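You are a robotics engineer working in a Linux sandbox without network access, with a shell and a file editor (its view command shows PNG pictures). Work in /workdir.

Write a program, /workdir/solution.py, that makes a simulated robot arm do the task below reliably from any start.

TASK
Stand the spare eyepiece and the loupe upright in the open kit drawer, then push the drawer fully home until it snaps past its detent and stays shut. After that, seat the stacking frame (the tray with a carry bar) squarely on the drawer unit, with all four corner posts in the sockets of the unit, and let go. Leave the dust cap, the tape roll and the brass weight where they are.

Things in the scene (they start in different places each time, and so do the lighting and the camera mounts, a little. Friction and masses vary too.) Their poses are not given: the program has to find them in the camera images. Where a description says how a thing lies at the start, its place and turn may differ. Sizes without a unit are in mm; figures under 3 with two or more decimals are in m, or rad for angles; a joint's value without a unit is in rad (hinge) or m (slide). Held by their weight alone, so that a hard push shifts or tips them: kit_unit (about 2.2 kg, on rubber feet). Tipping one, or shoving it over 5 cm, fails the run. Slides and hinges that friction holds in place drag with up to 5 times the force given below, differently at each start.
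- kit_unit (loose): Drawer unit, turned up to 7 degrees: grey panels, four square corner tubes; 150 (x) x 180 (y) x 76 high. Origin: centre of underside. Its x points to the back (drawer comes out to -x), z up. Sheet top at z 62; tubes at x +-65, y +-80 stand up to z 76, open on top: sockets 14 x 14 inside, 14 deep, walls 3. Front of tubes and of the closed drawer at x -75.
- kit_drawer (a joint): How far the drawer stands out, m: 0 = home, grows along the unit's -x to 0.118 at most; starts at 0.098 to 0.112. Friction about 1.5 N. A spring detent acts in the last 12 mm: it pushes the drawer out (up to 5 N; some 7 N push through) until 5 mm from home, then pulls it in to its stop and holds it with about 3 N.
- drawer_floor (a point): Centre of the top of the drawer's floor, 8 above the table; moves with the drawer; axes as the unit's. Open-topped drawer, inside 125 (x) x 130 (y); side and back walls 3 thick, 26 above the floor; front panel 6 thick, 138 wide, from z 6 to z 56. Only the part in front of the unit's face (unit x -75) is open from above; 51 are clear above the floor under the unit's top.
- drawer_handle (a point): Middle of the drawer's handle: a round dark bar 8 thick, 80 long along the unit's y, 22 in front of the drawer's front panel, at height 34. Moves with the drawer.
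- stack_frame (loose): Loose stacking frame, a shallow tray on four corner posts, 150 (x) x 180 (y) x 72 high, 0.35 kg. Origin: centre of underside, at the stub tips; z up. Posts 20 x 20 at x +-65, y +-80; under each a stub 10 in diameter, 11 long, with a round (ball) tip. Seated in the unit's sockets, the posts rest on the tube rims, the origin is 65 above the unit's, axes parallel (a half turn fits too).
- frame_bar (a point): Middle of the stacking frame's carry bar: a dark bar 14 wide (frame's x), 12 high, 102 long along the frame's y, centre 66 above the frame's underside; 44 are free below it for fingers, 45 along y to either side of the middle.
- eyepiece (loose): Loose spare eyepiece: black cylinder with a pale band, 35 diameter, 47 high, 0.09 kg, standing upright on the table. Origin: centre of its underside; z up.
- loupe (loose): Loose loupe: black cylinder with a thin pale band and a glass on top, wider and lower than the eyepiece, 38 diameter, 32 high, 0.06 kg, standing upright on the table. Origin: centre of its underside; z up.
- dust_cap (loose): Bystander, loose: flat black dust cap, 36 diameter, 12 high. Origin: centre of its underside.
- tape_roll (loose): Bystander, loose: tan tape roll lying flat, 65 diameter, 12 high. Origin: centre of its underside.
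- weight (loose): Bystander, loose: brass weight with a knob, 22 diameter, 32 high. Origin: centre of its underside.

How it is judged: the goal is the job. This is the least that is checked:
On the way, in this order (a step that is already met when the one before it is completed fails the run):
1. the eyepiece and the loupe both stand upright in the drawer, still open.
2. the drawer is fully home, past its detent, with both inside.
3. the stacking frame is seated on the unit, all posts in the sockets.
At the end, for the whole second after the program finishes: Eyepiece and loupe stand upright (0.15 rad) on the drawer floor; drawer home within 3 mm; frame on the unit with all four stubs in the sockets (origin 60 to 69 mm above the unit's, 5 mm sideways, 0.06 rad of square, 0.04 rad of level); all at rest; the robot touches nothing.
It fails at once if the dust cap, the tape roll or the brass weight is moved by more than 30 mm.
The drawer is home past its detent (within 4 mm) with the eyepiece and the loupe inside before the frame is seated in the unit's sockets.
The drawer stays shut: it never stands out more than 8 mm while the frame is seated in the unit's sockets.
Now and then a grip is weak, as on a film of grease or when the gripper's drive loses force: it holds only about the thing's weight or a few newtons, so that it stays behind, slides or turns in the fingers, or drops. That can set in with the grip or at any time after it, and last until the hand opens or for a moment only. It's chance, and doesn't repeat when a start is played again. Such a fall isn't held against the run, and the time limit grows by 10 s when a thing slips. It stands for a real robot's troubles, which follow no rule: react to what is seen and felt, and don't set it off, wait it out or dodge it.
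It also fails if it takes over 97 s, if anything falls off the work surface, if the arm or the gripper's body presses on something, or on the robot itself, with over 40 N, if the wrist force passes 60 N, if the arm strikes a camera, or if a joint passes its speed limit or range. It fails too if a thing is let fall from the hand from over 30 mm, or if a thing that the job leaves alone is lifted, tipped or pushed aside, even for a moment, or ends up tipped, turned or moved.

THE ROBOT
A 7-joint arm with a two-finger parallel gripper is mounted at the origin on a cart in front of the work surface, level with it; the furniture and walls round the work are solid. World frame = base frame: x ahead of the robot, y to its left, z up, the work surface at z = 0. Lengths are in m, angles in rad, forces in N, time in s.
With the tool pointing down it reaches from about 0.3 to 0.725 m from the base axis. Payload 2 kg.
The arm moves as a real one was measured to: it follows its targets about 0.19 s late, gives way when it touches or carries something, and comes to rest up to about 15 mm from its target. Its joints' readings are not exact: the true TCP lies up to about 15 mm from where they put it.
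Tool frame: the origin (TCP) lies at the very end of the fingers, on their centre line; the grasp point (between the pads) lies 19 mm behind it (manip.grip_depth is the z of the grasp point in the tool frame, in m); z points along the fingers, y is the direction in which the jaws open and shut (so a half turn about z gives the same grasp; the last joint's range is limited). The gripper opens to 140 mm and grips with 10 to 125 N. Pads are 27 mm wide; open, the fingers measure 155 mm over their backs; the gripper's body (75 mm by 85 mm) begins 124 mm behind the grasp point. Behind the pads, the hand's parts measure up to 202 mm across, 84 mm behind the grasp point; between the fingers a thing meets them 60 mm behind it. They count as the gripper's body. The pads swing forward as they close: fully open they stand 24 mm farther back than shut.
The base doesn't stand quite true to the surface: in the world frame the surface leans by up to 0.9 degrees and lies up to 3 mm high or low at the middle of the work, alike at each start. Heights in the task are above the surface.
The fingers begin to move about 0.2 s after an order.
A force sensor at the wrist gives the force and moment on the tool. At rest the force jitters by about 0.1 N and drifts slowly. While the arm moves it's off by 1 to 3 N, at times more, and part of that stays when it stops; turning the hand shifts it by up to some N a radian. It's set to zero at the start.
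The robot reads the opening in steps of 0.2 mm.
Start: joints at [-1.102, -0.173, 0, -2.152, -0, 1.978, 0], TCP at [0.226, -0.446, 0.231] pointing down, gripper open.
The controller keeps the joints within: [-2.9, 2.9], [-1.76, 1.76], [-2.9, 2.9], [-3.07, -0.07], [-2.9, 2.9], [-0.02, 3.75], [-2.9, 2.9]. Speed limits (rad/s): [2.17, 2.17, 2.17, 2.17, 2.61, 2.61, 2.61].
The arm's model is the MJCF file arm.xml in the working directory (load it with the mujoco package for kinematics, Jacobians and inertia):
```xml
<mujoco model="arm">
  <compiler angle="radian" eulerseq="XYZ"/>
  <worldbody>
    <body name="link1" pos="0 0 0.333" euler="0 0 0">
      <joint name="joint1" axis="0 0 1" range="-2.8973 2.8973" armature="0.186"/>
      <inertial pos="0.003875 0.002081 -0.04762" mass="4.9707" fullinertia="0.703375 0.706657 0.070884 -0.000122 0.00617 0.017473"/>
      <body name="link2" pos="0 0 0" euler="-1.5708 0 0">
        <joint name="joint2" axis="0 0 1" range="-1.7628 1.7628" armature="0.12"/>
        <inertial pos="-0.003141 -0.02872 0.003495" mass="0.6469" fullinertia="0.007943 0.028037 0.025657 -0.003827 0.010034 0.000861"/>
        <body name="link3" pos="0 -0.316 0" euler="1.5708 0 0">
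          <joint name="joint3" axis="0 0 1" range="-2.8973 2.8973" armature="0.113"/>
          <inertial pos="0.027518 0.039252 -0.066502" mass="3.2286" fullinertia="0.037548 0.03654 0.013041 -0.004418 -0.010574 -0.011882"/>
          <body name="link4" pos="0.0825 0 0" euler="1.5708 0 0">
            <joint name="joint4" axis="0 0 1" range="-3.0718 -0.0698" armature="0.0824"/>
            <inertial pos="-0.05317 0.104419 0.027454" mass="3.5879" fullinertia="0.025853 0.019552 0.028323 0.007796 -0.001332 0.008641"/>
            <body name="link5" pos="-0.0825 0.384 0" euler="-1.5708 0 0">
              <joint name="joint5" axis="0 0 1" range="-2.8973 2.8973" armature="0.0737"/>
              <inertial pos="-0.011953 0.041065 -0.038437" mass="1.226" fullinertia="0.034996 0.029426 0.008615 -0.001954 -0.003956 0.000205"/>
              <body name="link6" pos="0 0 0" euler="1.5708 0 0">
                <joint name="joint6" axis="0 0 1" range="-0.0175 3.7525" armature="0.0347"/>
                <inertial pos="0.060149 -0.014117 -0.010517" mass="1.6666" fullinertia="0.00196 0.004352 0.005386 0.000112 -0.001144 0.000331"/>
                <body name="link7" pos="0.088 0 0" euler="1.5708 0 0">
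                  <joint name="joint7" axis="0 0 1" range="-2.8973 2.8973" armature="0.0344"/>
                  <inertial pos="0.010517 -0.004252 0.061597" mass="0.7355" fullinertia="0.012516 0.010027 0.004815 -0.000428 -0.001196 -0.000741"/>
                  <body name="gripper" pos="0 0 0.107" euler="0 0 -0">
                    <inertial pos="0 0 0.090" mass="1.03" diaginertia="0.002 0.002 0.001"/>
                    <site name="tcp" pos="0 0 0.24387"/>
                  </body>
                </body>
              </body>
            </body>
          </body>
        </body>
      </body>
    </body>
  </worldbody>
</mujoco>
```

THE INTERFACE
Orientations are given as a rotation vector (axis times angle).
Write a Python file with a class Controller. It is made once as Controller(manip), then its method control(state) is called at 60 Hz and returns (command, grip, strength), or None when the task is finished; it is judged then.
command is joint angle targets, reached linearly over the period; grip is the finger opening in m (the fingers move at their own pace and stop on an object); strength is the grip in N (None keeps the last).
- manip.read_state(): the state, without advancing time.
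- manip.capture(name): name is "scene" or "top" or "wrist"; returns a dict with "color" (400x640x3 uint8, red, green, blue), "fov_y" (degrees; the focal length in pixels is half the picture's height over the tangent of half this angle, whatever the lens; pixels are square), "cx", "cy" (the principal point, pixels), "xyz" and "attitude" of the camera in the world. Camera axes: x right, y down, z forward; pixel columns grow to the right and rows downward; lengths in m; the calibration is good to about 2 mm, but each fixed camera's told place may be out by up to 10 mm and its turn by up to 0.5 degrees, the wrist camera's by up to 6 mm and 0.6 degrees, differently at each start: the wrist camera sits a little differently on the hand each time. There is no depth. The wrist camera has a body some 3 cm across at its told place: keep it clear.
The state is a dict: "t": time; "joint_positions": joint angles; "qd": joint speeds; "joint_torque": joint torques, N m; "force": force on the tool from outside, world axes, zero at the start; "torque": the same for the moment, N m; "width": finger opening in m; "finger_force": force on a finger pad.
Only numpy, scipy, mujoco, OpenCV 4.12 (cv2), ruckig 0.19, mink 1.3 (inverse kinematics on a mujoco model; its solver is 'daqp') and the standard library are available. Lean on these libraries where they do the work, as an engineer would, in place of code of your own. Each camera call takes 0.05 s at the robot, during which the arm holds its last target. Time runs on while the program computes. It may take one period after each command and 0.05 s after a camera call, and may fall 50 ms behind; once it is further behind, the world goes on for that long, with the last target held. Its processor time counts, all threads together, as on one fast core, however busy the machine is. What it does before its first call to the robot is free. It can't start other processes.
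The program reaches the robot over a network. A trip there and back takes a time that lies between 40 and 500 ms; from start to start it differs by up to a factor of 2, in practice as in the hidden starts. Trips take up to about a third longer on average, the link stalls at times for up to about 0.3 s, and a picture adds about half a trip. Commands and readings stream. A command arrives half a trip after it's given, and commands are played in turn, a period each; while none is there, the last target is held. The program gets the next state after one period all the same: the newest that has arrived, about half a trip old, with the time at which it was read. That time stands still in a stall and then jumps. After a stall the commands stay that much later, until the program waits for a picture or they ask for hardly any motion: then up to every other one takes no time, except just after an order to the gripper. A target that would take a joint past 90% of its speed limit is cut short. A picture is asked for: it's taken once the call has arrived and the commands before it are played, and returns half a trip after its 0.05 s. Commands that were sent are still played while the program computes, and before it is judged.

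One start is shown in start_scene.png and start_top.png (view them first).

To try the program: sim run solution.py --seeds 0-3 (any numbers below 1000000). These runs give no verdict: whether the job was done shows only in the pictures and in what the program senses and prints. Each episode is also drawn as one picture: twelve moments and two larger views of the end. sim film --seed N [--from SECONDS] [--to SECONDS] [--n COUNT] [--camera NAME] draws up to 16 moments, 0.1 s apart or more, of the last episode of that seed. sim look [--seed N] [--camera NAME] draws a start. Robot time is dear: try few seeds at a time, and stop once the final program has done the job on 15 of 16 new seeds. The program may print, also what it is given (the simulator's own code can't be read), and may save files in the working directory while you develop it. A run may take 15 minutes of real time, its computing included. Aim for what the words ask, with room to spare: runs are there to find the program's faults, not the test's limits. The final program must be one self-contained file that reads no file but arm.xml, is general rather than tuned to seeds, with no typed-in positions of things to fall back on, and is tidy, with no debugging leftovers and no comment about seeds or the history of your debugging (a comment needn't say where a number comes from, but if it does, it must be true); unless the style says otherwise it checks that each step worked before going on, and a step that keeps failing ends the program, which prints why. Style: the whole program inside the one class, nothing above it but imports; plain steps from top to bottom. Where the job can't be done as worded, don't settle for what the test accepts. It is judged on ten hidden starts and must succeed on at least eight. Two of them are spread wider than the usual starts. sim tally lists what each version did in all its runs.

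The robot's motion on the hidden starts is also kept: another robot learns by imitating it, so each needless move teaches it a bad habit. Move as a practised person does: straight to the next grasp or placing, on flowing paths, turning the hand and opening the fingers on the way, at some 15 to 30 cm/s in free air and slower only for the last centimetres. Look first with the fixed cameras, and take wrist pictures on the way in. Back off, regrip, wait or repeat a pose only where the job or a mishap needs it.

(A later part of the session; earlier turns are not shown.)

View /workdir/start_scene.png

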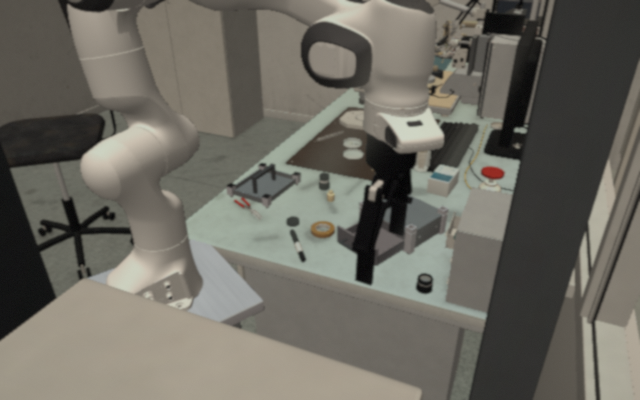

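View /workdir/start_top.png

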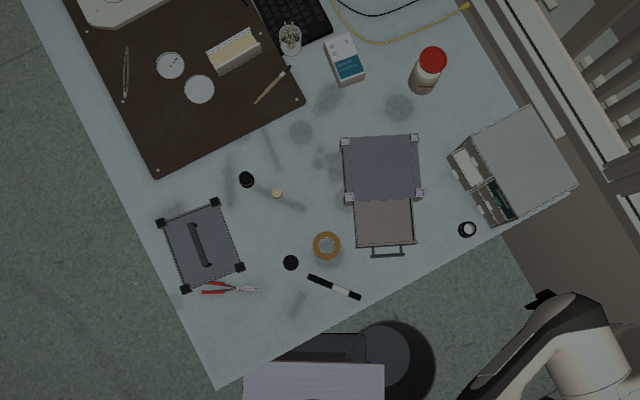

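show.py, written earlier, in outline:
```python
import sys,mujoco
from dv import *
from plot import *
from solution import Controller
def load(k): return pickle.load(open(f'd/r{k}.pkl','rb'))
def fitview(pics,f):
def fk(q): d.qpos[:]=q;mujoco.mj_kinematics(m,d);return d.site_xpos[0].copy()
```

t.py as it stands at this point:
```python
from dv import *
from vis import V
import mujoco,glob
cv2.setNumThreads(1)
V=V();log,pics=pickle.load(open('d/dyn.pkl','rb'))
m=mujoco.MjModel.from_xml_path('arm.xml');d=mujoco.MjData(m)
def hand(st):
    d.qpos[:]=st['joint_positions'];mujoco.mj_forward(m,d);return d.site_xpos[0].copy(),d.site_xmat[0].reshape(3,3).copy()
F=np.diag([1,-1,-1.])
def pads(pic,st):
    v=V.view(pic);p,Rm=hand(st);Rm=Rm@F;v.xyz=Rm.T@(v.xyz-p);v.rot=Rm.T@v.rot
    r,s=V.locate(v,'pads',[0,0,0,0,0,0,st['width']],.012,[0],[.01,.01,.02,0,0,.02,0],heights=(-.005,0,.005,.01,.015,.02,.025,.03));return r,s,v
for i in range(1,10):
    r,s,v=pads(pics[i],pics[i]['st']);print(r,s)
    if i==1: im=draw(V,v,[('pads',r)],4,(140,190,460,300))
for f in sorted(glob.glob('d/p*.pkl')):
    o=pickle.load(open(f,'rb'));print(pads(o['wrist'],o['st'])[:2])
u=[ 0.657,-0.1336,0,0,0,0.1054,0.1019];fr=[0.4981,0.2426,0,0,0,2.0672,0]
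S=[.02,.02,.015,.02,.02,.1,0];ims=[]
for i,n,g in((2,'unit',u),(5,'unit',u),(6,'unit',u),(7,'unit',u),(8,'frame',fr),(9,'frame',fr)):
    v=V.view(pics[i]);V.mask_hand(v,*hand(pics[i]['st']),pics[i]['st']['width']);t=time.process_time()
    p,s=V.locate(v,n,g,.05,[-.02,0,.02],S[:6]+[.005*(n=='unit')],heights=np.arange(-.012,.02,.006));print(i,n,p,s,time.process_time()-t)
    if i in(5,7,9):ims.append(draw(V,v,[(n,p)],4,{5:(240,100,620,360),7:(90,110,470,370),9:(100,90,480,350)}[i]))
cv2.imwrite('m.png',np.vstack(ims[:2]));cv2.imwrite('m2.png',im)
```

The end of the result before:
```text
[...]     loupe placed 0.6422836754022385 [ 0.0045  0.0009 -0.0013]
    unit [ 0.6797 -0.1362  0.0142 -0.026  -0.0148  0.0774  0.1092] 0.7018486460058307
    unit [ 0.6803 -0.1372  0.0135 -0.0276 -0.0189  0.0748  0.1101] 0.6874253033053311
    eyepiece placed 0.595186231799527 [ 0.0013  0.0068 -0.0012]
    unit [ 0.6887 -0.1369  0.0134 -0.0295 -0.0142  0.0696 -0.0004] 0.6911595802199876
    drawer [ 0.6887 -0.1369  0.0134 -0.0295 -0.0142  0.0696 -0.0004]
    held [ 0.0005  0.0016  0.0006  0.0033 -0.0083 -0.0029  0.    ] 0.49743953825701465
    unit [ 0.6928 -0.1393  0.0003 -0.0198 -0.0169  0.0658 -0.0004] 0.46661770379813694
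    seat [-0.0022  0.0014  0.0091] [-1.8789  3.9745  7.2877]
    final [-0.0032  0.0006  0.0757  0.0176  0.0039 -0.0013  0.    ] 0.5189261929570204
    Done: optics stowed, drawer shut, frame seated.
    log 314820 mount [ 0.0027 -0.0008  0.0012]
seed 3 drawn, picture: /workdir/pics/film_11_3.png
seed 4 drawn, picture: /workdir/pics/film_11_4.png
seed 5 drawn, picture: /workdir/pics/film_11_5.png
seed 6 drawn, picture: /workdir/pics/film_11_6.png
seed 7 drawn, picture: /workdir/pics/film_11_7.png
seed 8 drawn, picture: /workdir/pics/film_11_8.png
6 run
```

```bash
cd /workdir; cat > t.py <<'E'
from show import *
ims=[]
for k in (341906,339860,320813):
    log,pics,fits=load(k);T=log[-1][0]['t']
    ims.append(cv2.resize(curves(log,T-4,T),None,fx=.6,fy=.6,interpolation=cv2.INTER_AREA))
cv2.imwrite('m.png',np.vstack(ims))
cv2.imwrite('m2.png',np.vstack([cv2.imread(f'pics/film_11_{s}.png')[675:] for s in (3,4,6,7)]))
E
python t.py
```

View /workdir/m.png

View /workdir/m2.png

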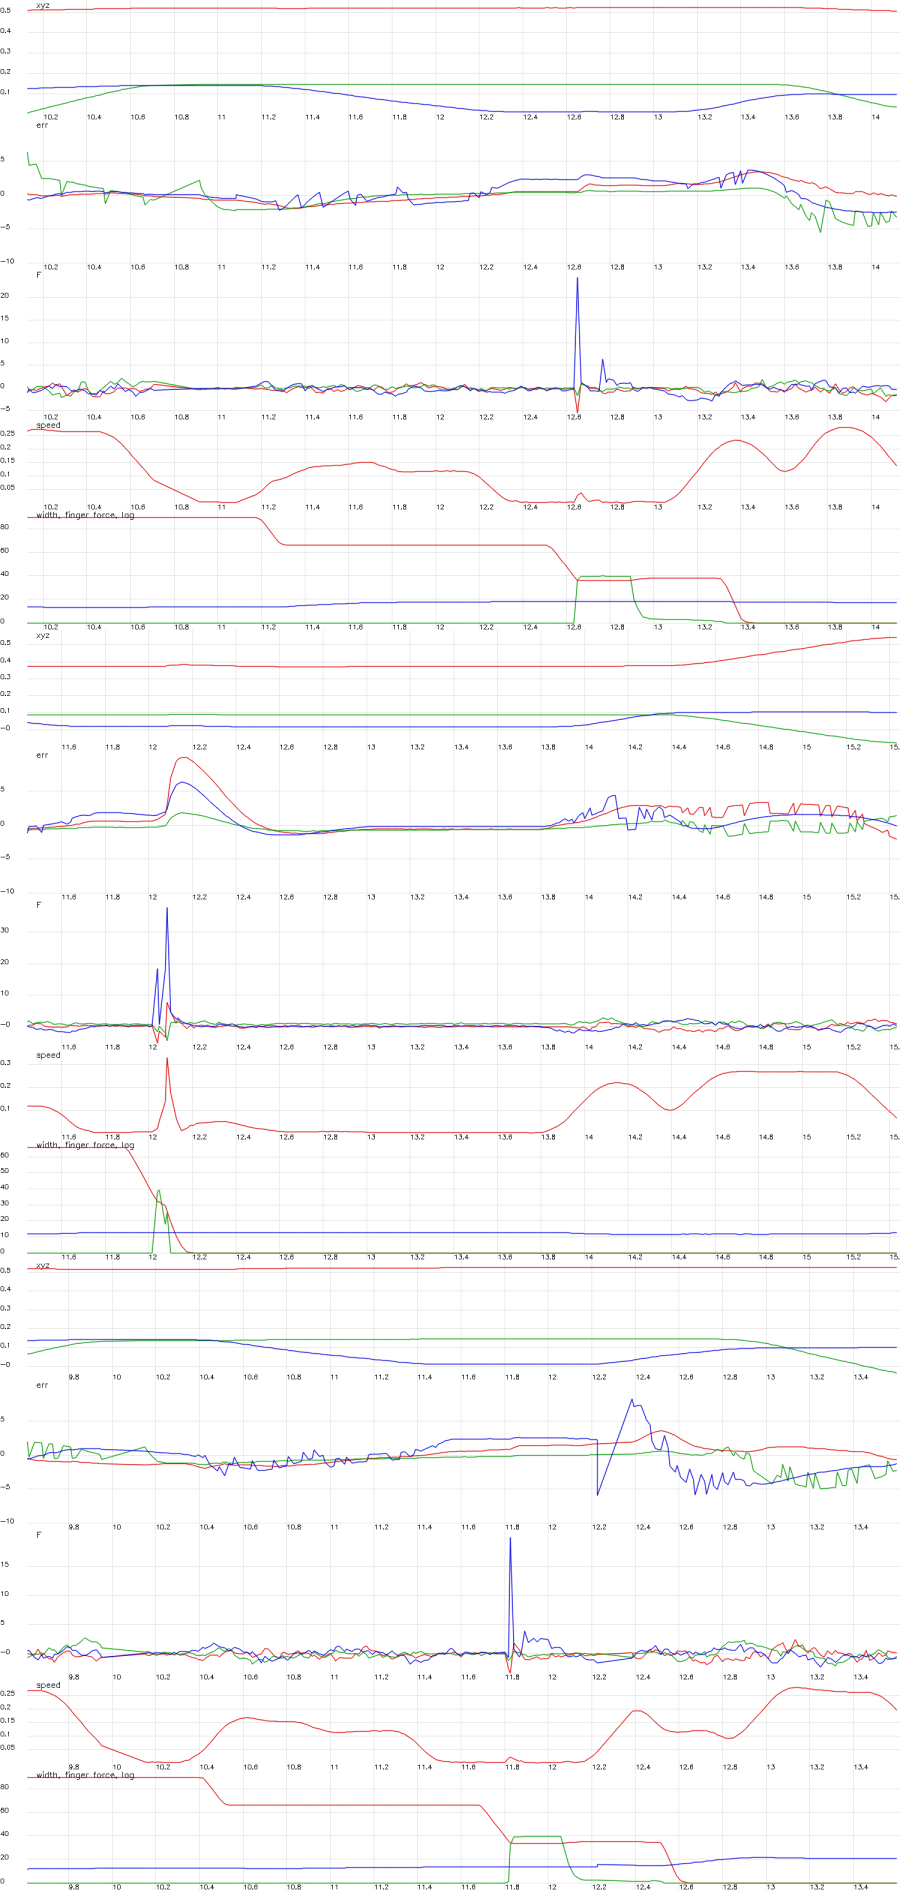

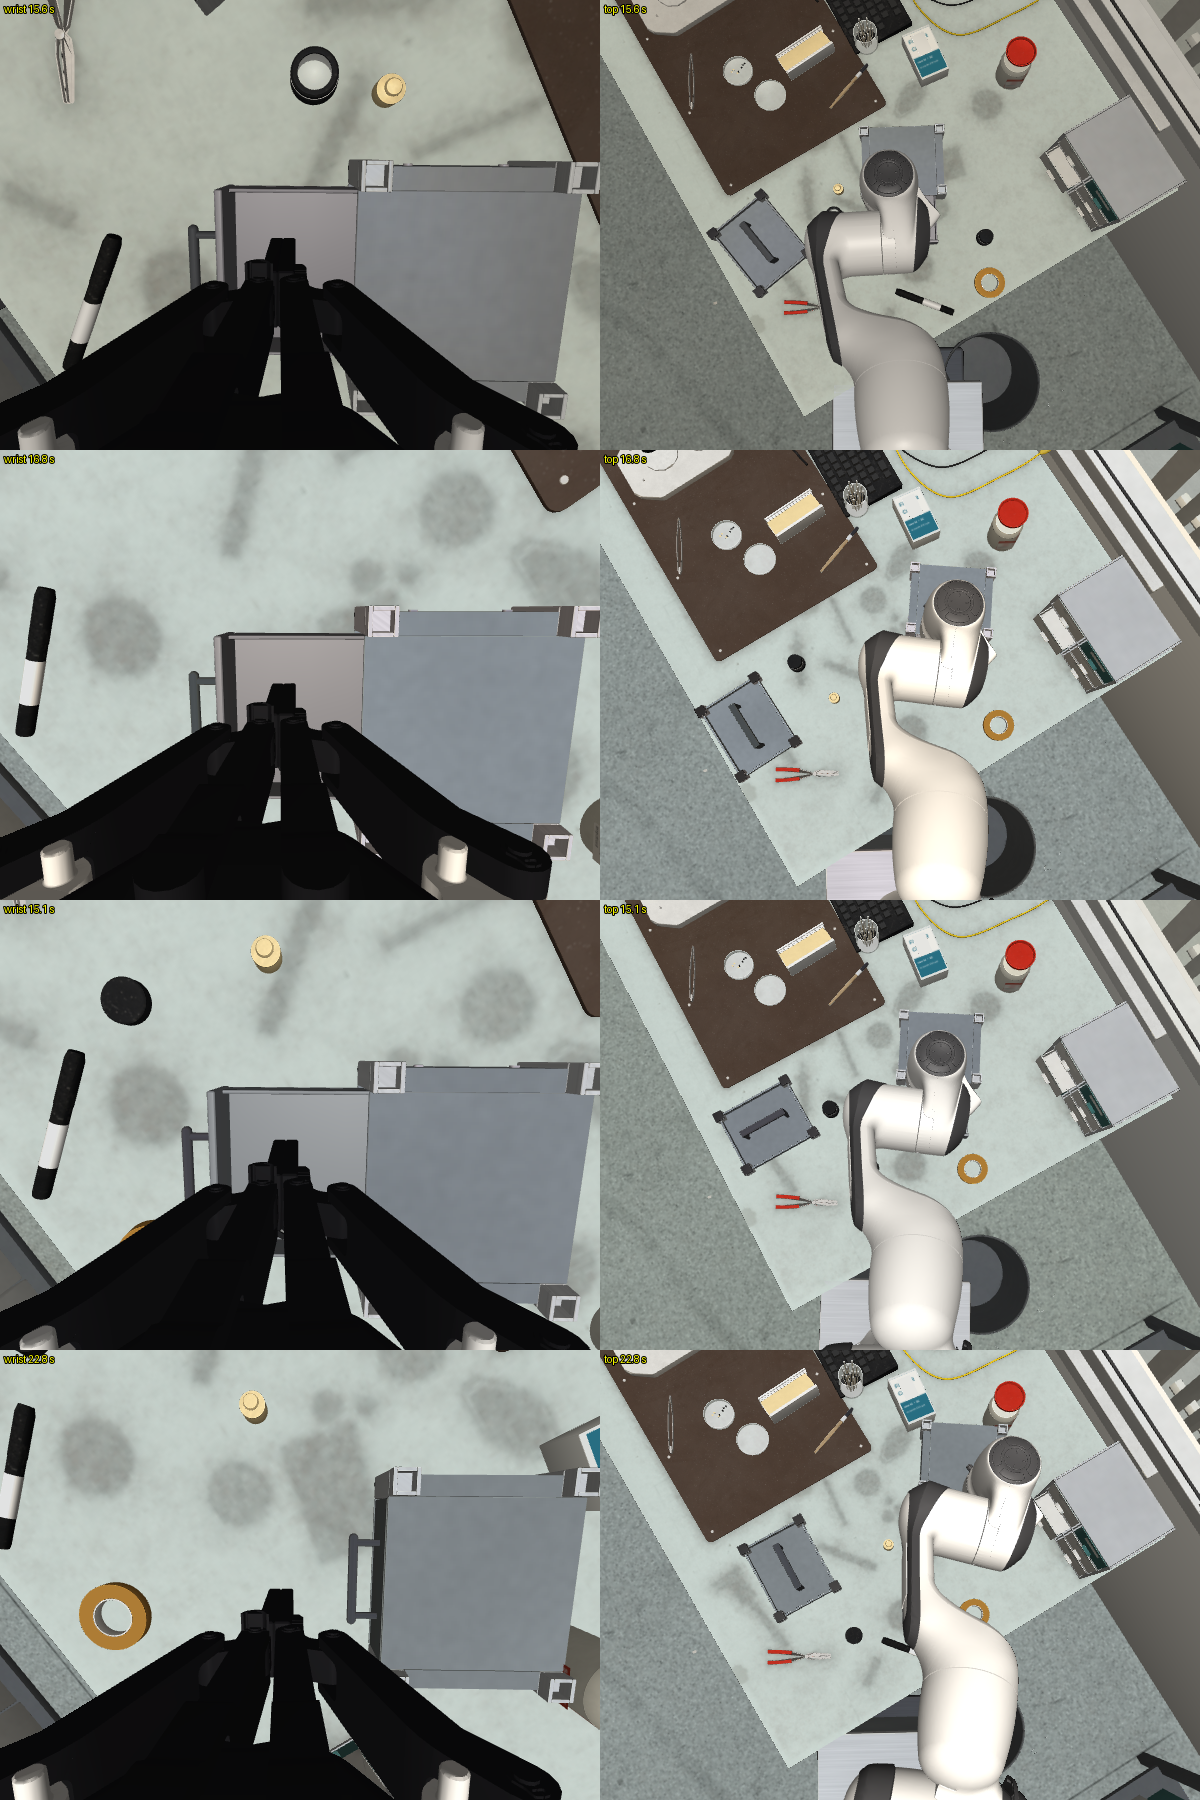

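```bash
cd /workdir; cat > t.py <<'E'
from show import *
ims=[]
for k in (337185,314692,336883,314820):
    log,pics,fits=load(k)
    u=[f for f in fits if f['name']=='unit' and f['pic']==7][0]['pose'];ax=C.turn(u)[:,0];home=C.place(u,np.array([-.1085,0,.02]))[0]
    L=log[pics[7]['tick']+60:pics[8]['tick']];t=np.array([l[0]['t'] for l in L])
    X=np.array([fk(l[0]['joint_positions']) for l in L]);G=np.array([l[2][:3] for l in L]);F=np.array([l[0]['force'] for l in L])
    ims.append(panel([(t,(home-X)@ax*1000),(t,(home-G)@ax*1000),(t,-F@ax),(t,np.array([l[6] for l in L])@ax),(t,F[:,2])],yl=(-25,25),h=400,title=str(k)))
cv2.imwrite('m.png',np.vstack(ims))
ims=[]
for k in (337185,341906,339860,314692,320813,336883,314820):
    log,pics,fits=load(k);v=C.view(pics[0]);row=[]
    for g in C.search(v,'dust cap',np.array([.52,0,0,0,0,0,0]),.45,count=3):
        r={n:C.fit(v,n,g,[.02,.02,0,0,0,0,0]) for n in C.ROUND};print(k,g[:2],[round(x[1],3) for x in r.values()])
        u,w=C.project(v,g[:3]).astype(int);row.append(cv2.resize(cv2.convertScaleAbs(pics[0]['color'][w-14:w+14,u-14:u+14,::-1],alpha=1.8),None,fx=7,fy=7,interpolation=cv2.INTER_NEAREST))
    ims.append(np.vstack(row))
cv2.imwrite('m2.png',np.hstack(ims))
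E
python t.py
```

View /workdir/m.png

View /workdir/m2.png

```text
337185 [0.3851 0.0678] [np.float64(0.86), np.float64(0.571), np.float64(0.852)]
337185 [0.5611 0.0416] [np.float64(0.772), np.float64(0.452), np.float64(0.742)]
337185 [ 0.3781 -0.1814] [np.float64(0.745), np.float64(0.811), np.float64(0.644)]
341906 [0.3539 0.073 ] [np.float64(0.867), np.float64(0.561), np.float64(0.873)]
341906 [ 0.4577 -0.183 ] [np.float64(0.791), np.float64(0.499), np.float64(0.839)]
341906 [0.5096 0.1461] [np.float64(0.728), np.float64(0.848), np.float64(0.628)]
339860 [0.3534 0.0957] [np.float64(0.879), np.float64(0.528), np.float64(0.835)]
339860 [0.5415 0.2195] [np.float64(0.74), np.float64(0.471), np.float64(0.738)]
339860 [ 0.4381 -0.3356] [np.float64(0.744), np.float64(0.783), np.float64(0.538)]
314692 [0.3636 0.0723] [np.float64(0.868), np.float64(0.532), np.float64(0.866)]
314692 [0.5723 0.0471] [np.float64(0.773), np.float64(0.46), np.float64(0.75)]
314692 [ 0.5102 -0.2283] [np.float64(0.732), np.float64(0.822), np.float64(0.589)]
320813 [0.3865 0.0559] [np.float64(0.84), np.float64(0.603), np.float64(0.854)]
320813 [0.5087 0.1485] [np.float64(0.831), np.float64(0.525), np.float64(0.74)]
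320813 [ 0.4843 -0.1999] [np.float64(0.671), np.float64(0.839), np.float64(0.568)]
336883 [0.3529 0.0804] [np.float64(0.873), np.float64(0.573), np.float64(0.861)]
336883 [0.5111 0.0703] [np.float64(0.812), np.float64(0.43), np.float64(0.773)]
336883 [ 0.4636 -0.2367] [np.float64(0.716), np.float64(0.848), np.float64(0.591)]
314820 [0.341  0.0662] [np.float64(0.866), np.float64(0.617), np.float64(0.871)]
314820 [0.5054 0.0888] [np.float64(0.82), np.float64(0.467), np.float64(0.778)]
314820 [ 0.5179 -0.267 ] [np.float64(0.726), np.float64(0.853), np.float64(0.568)]
```

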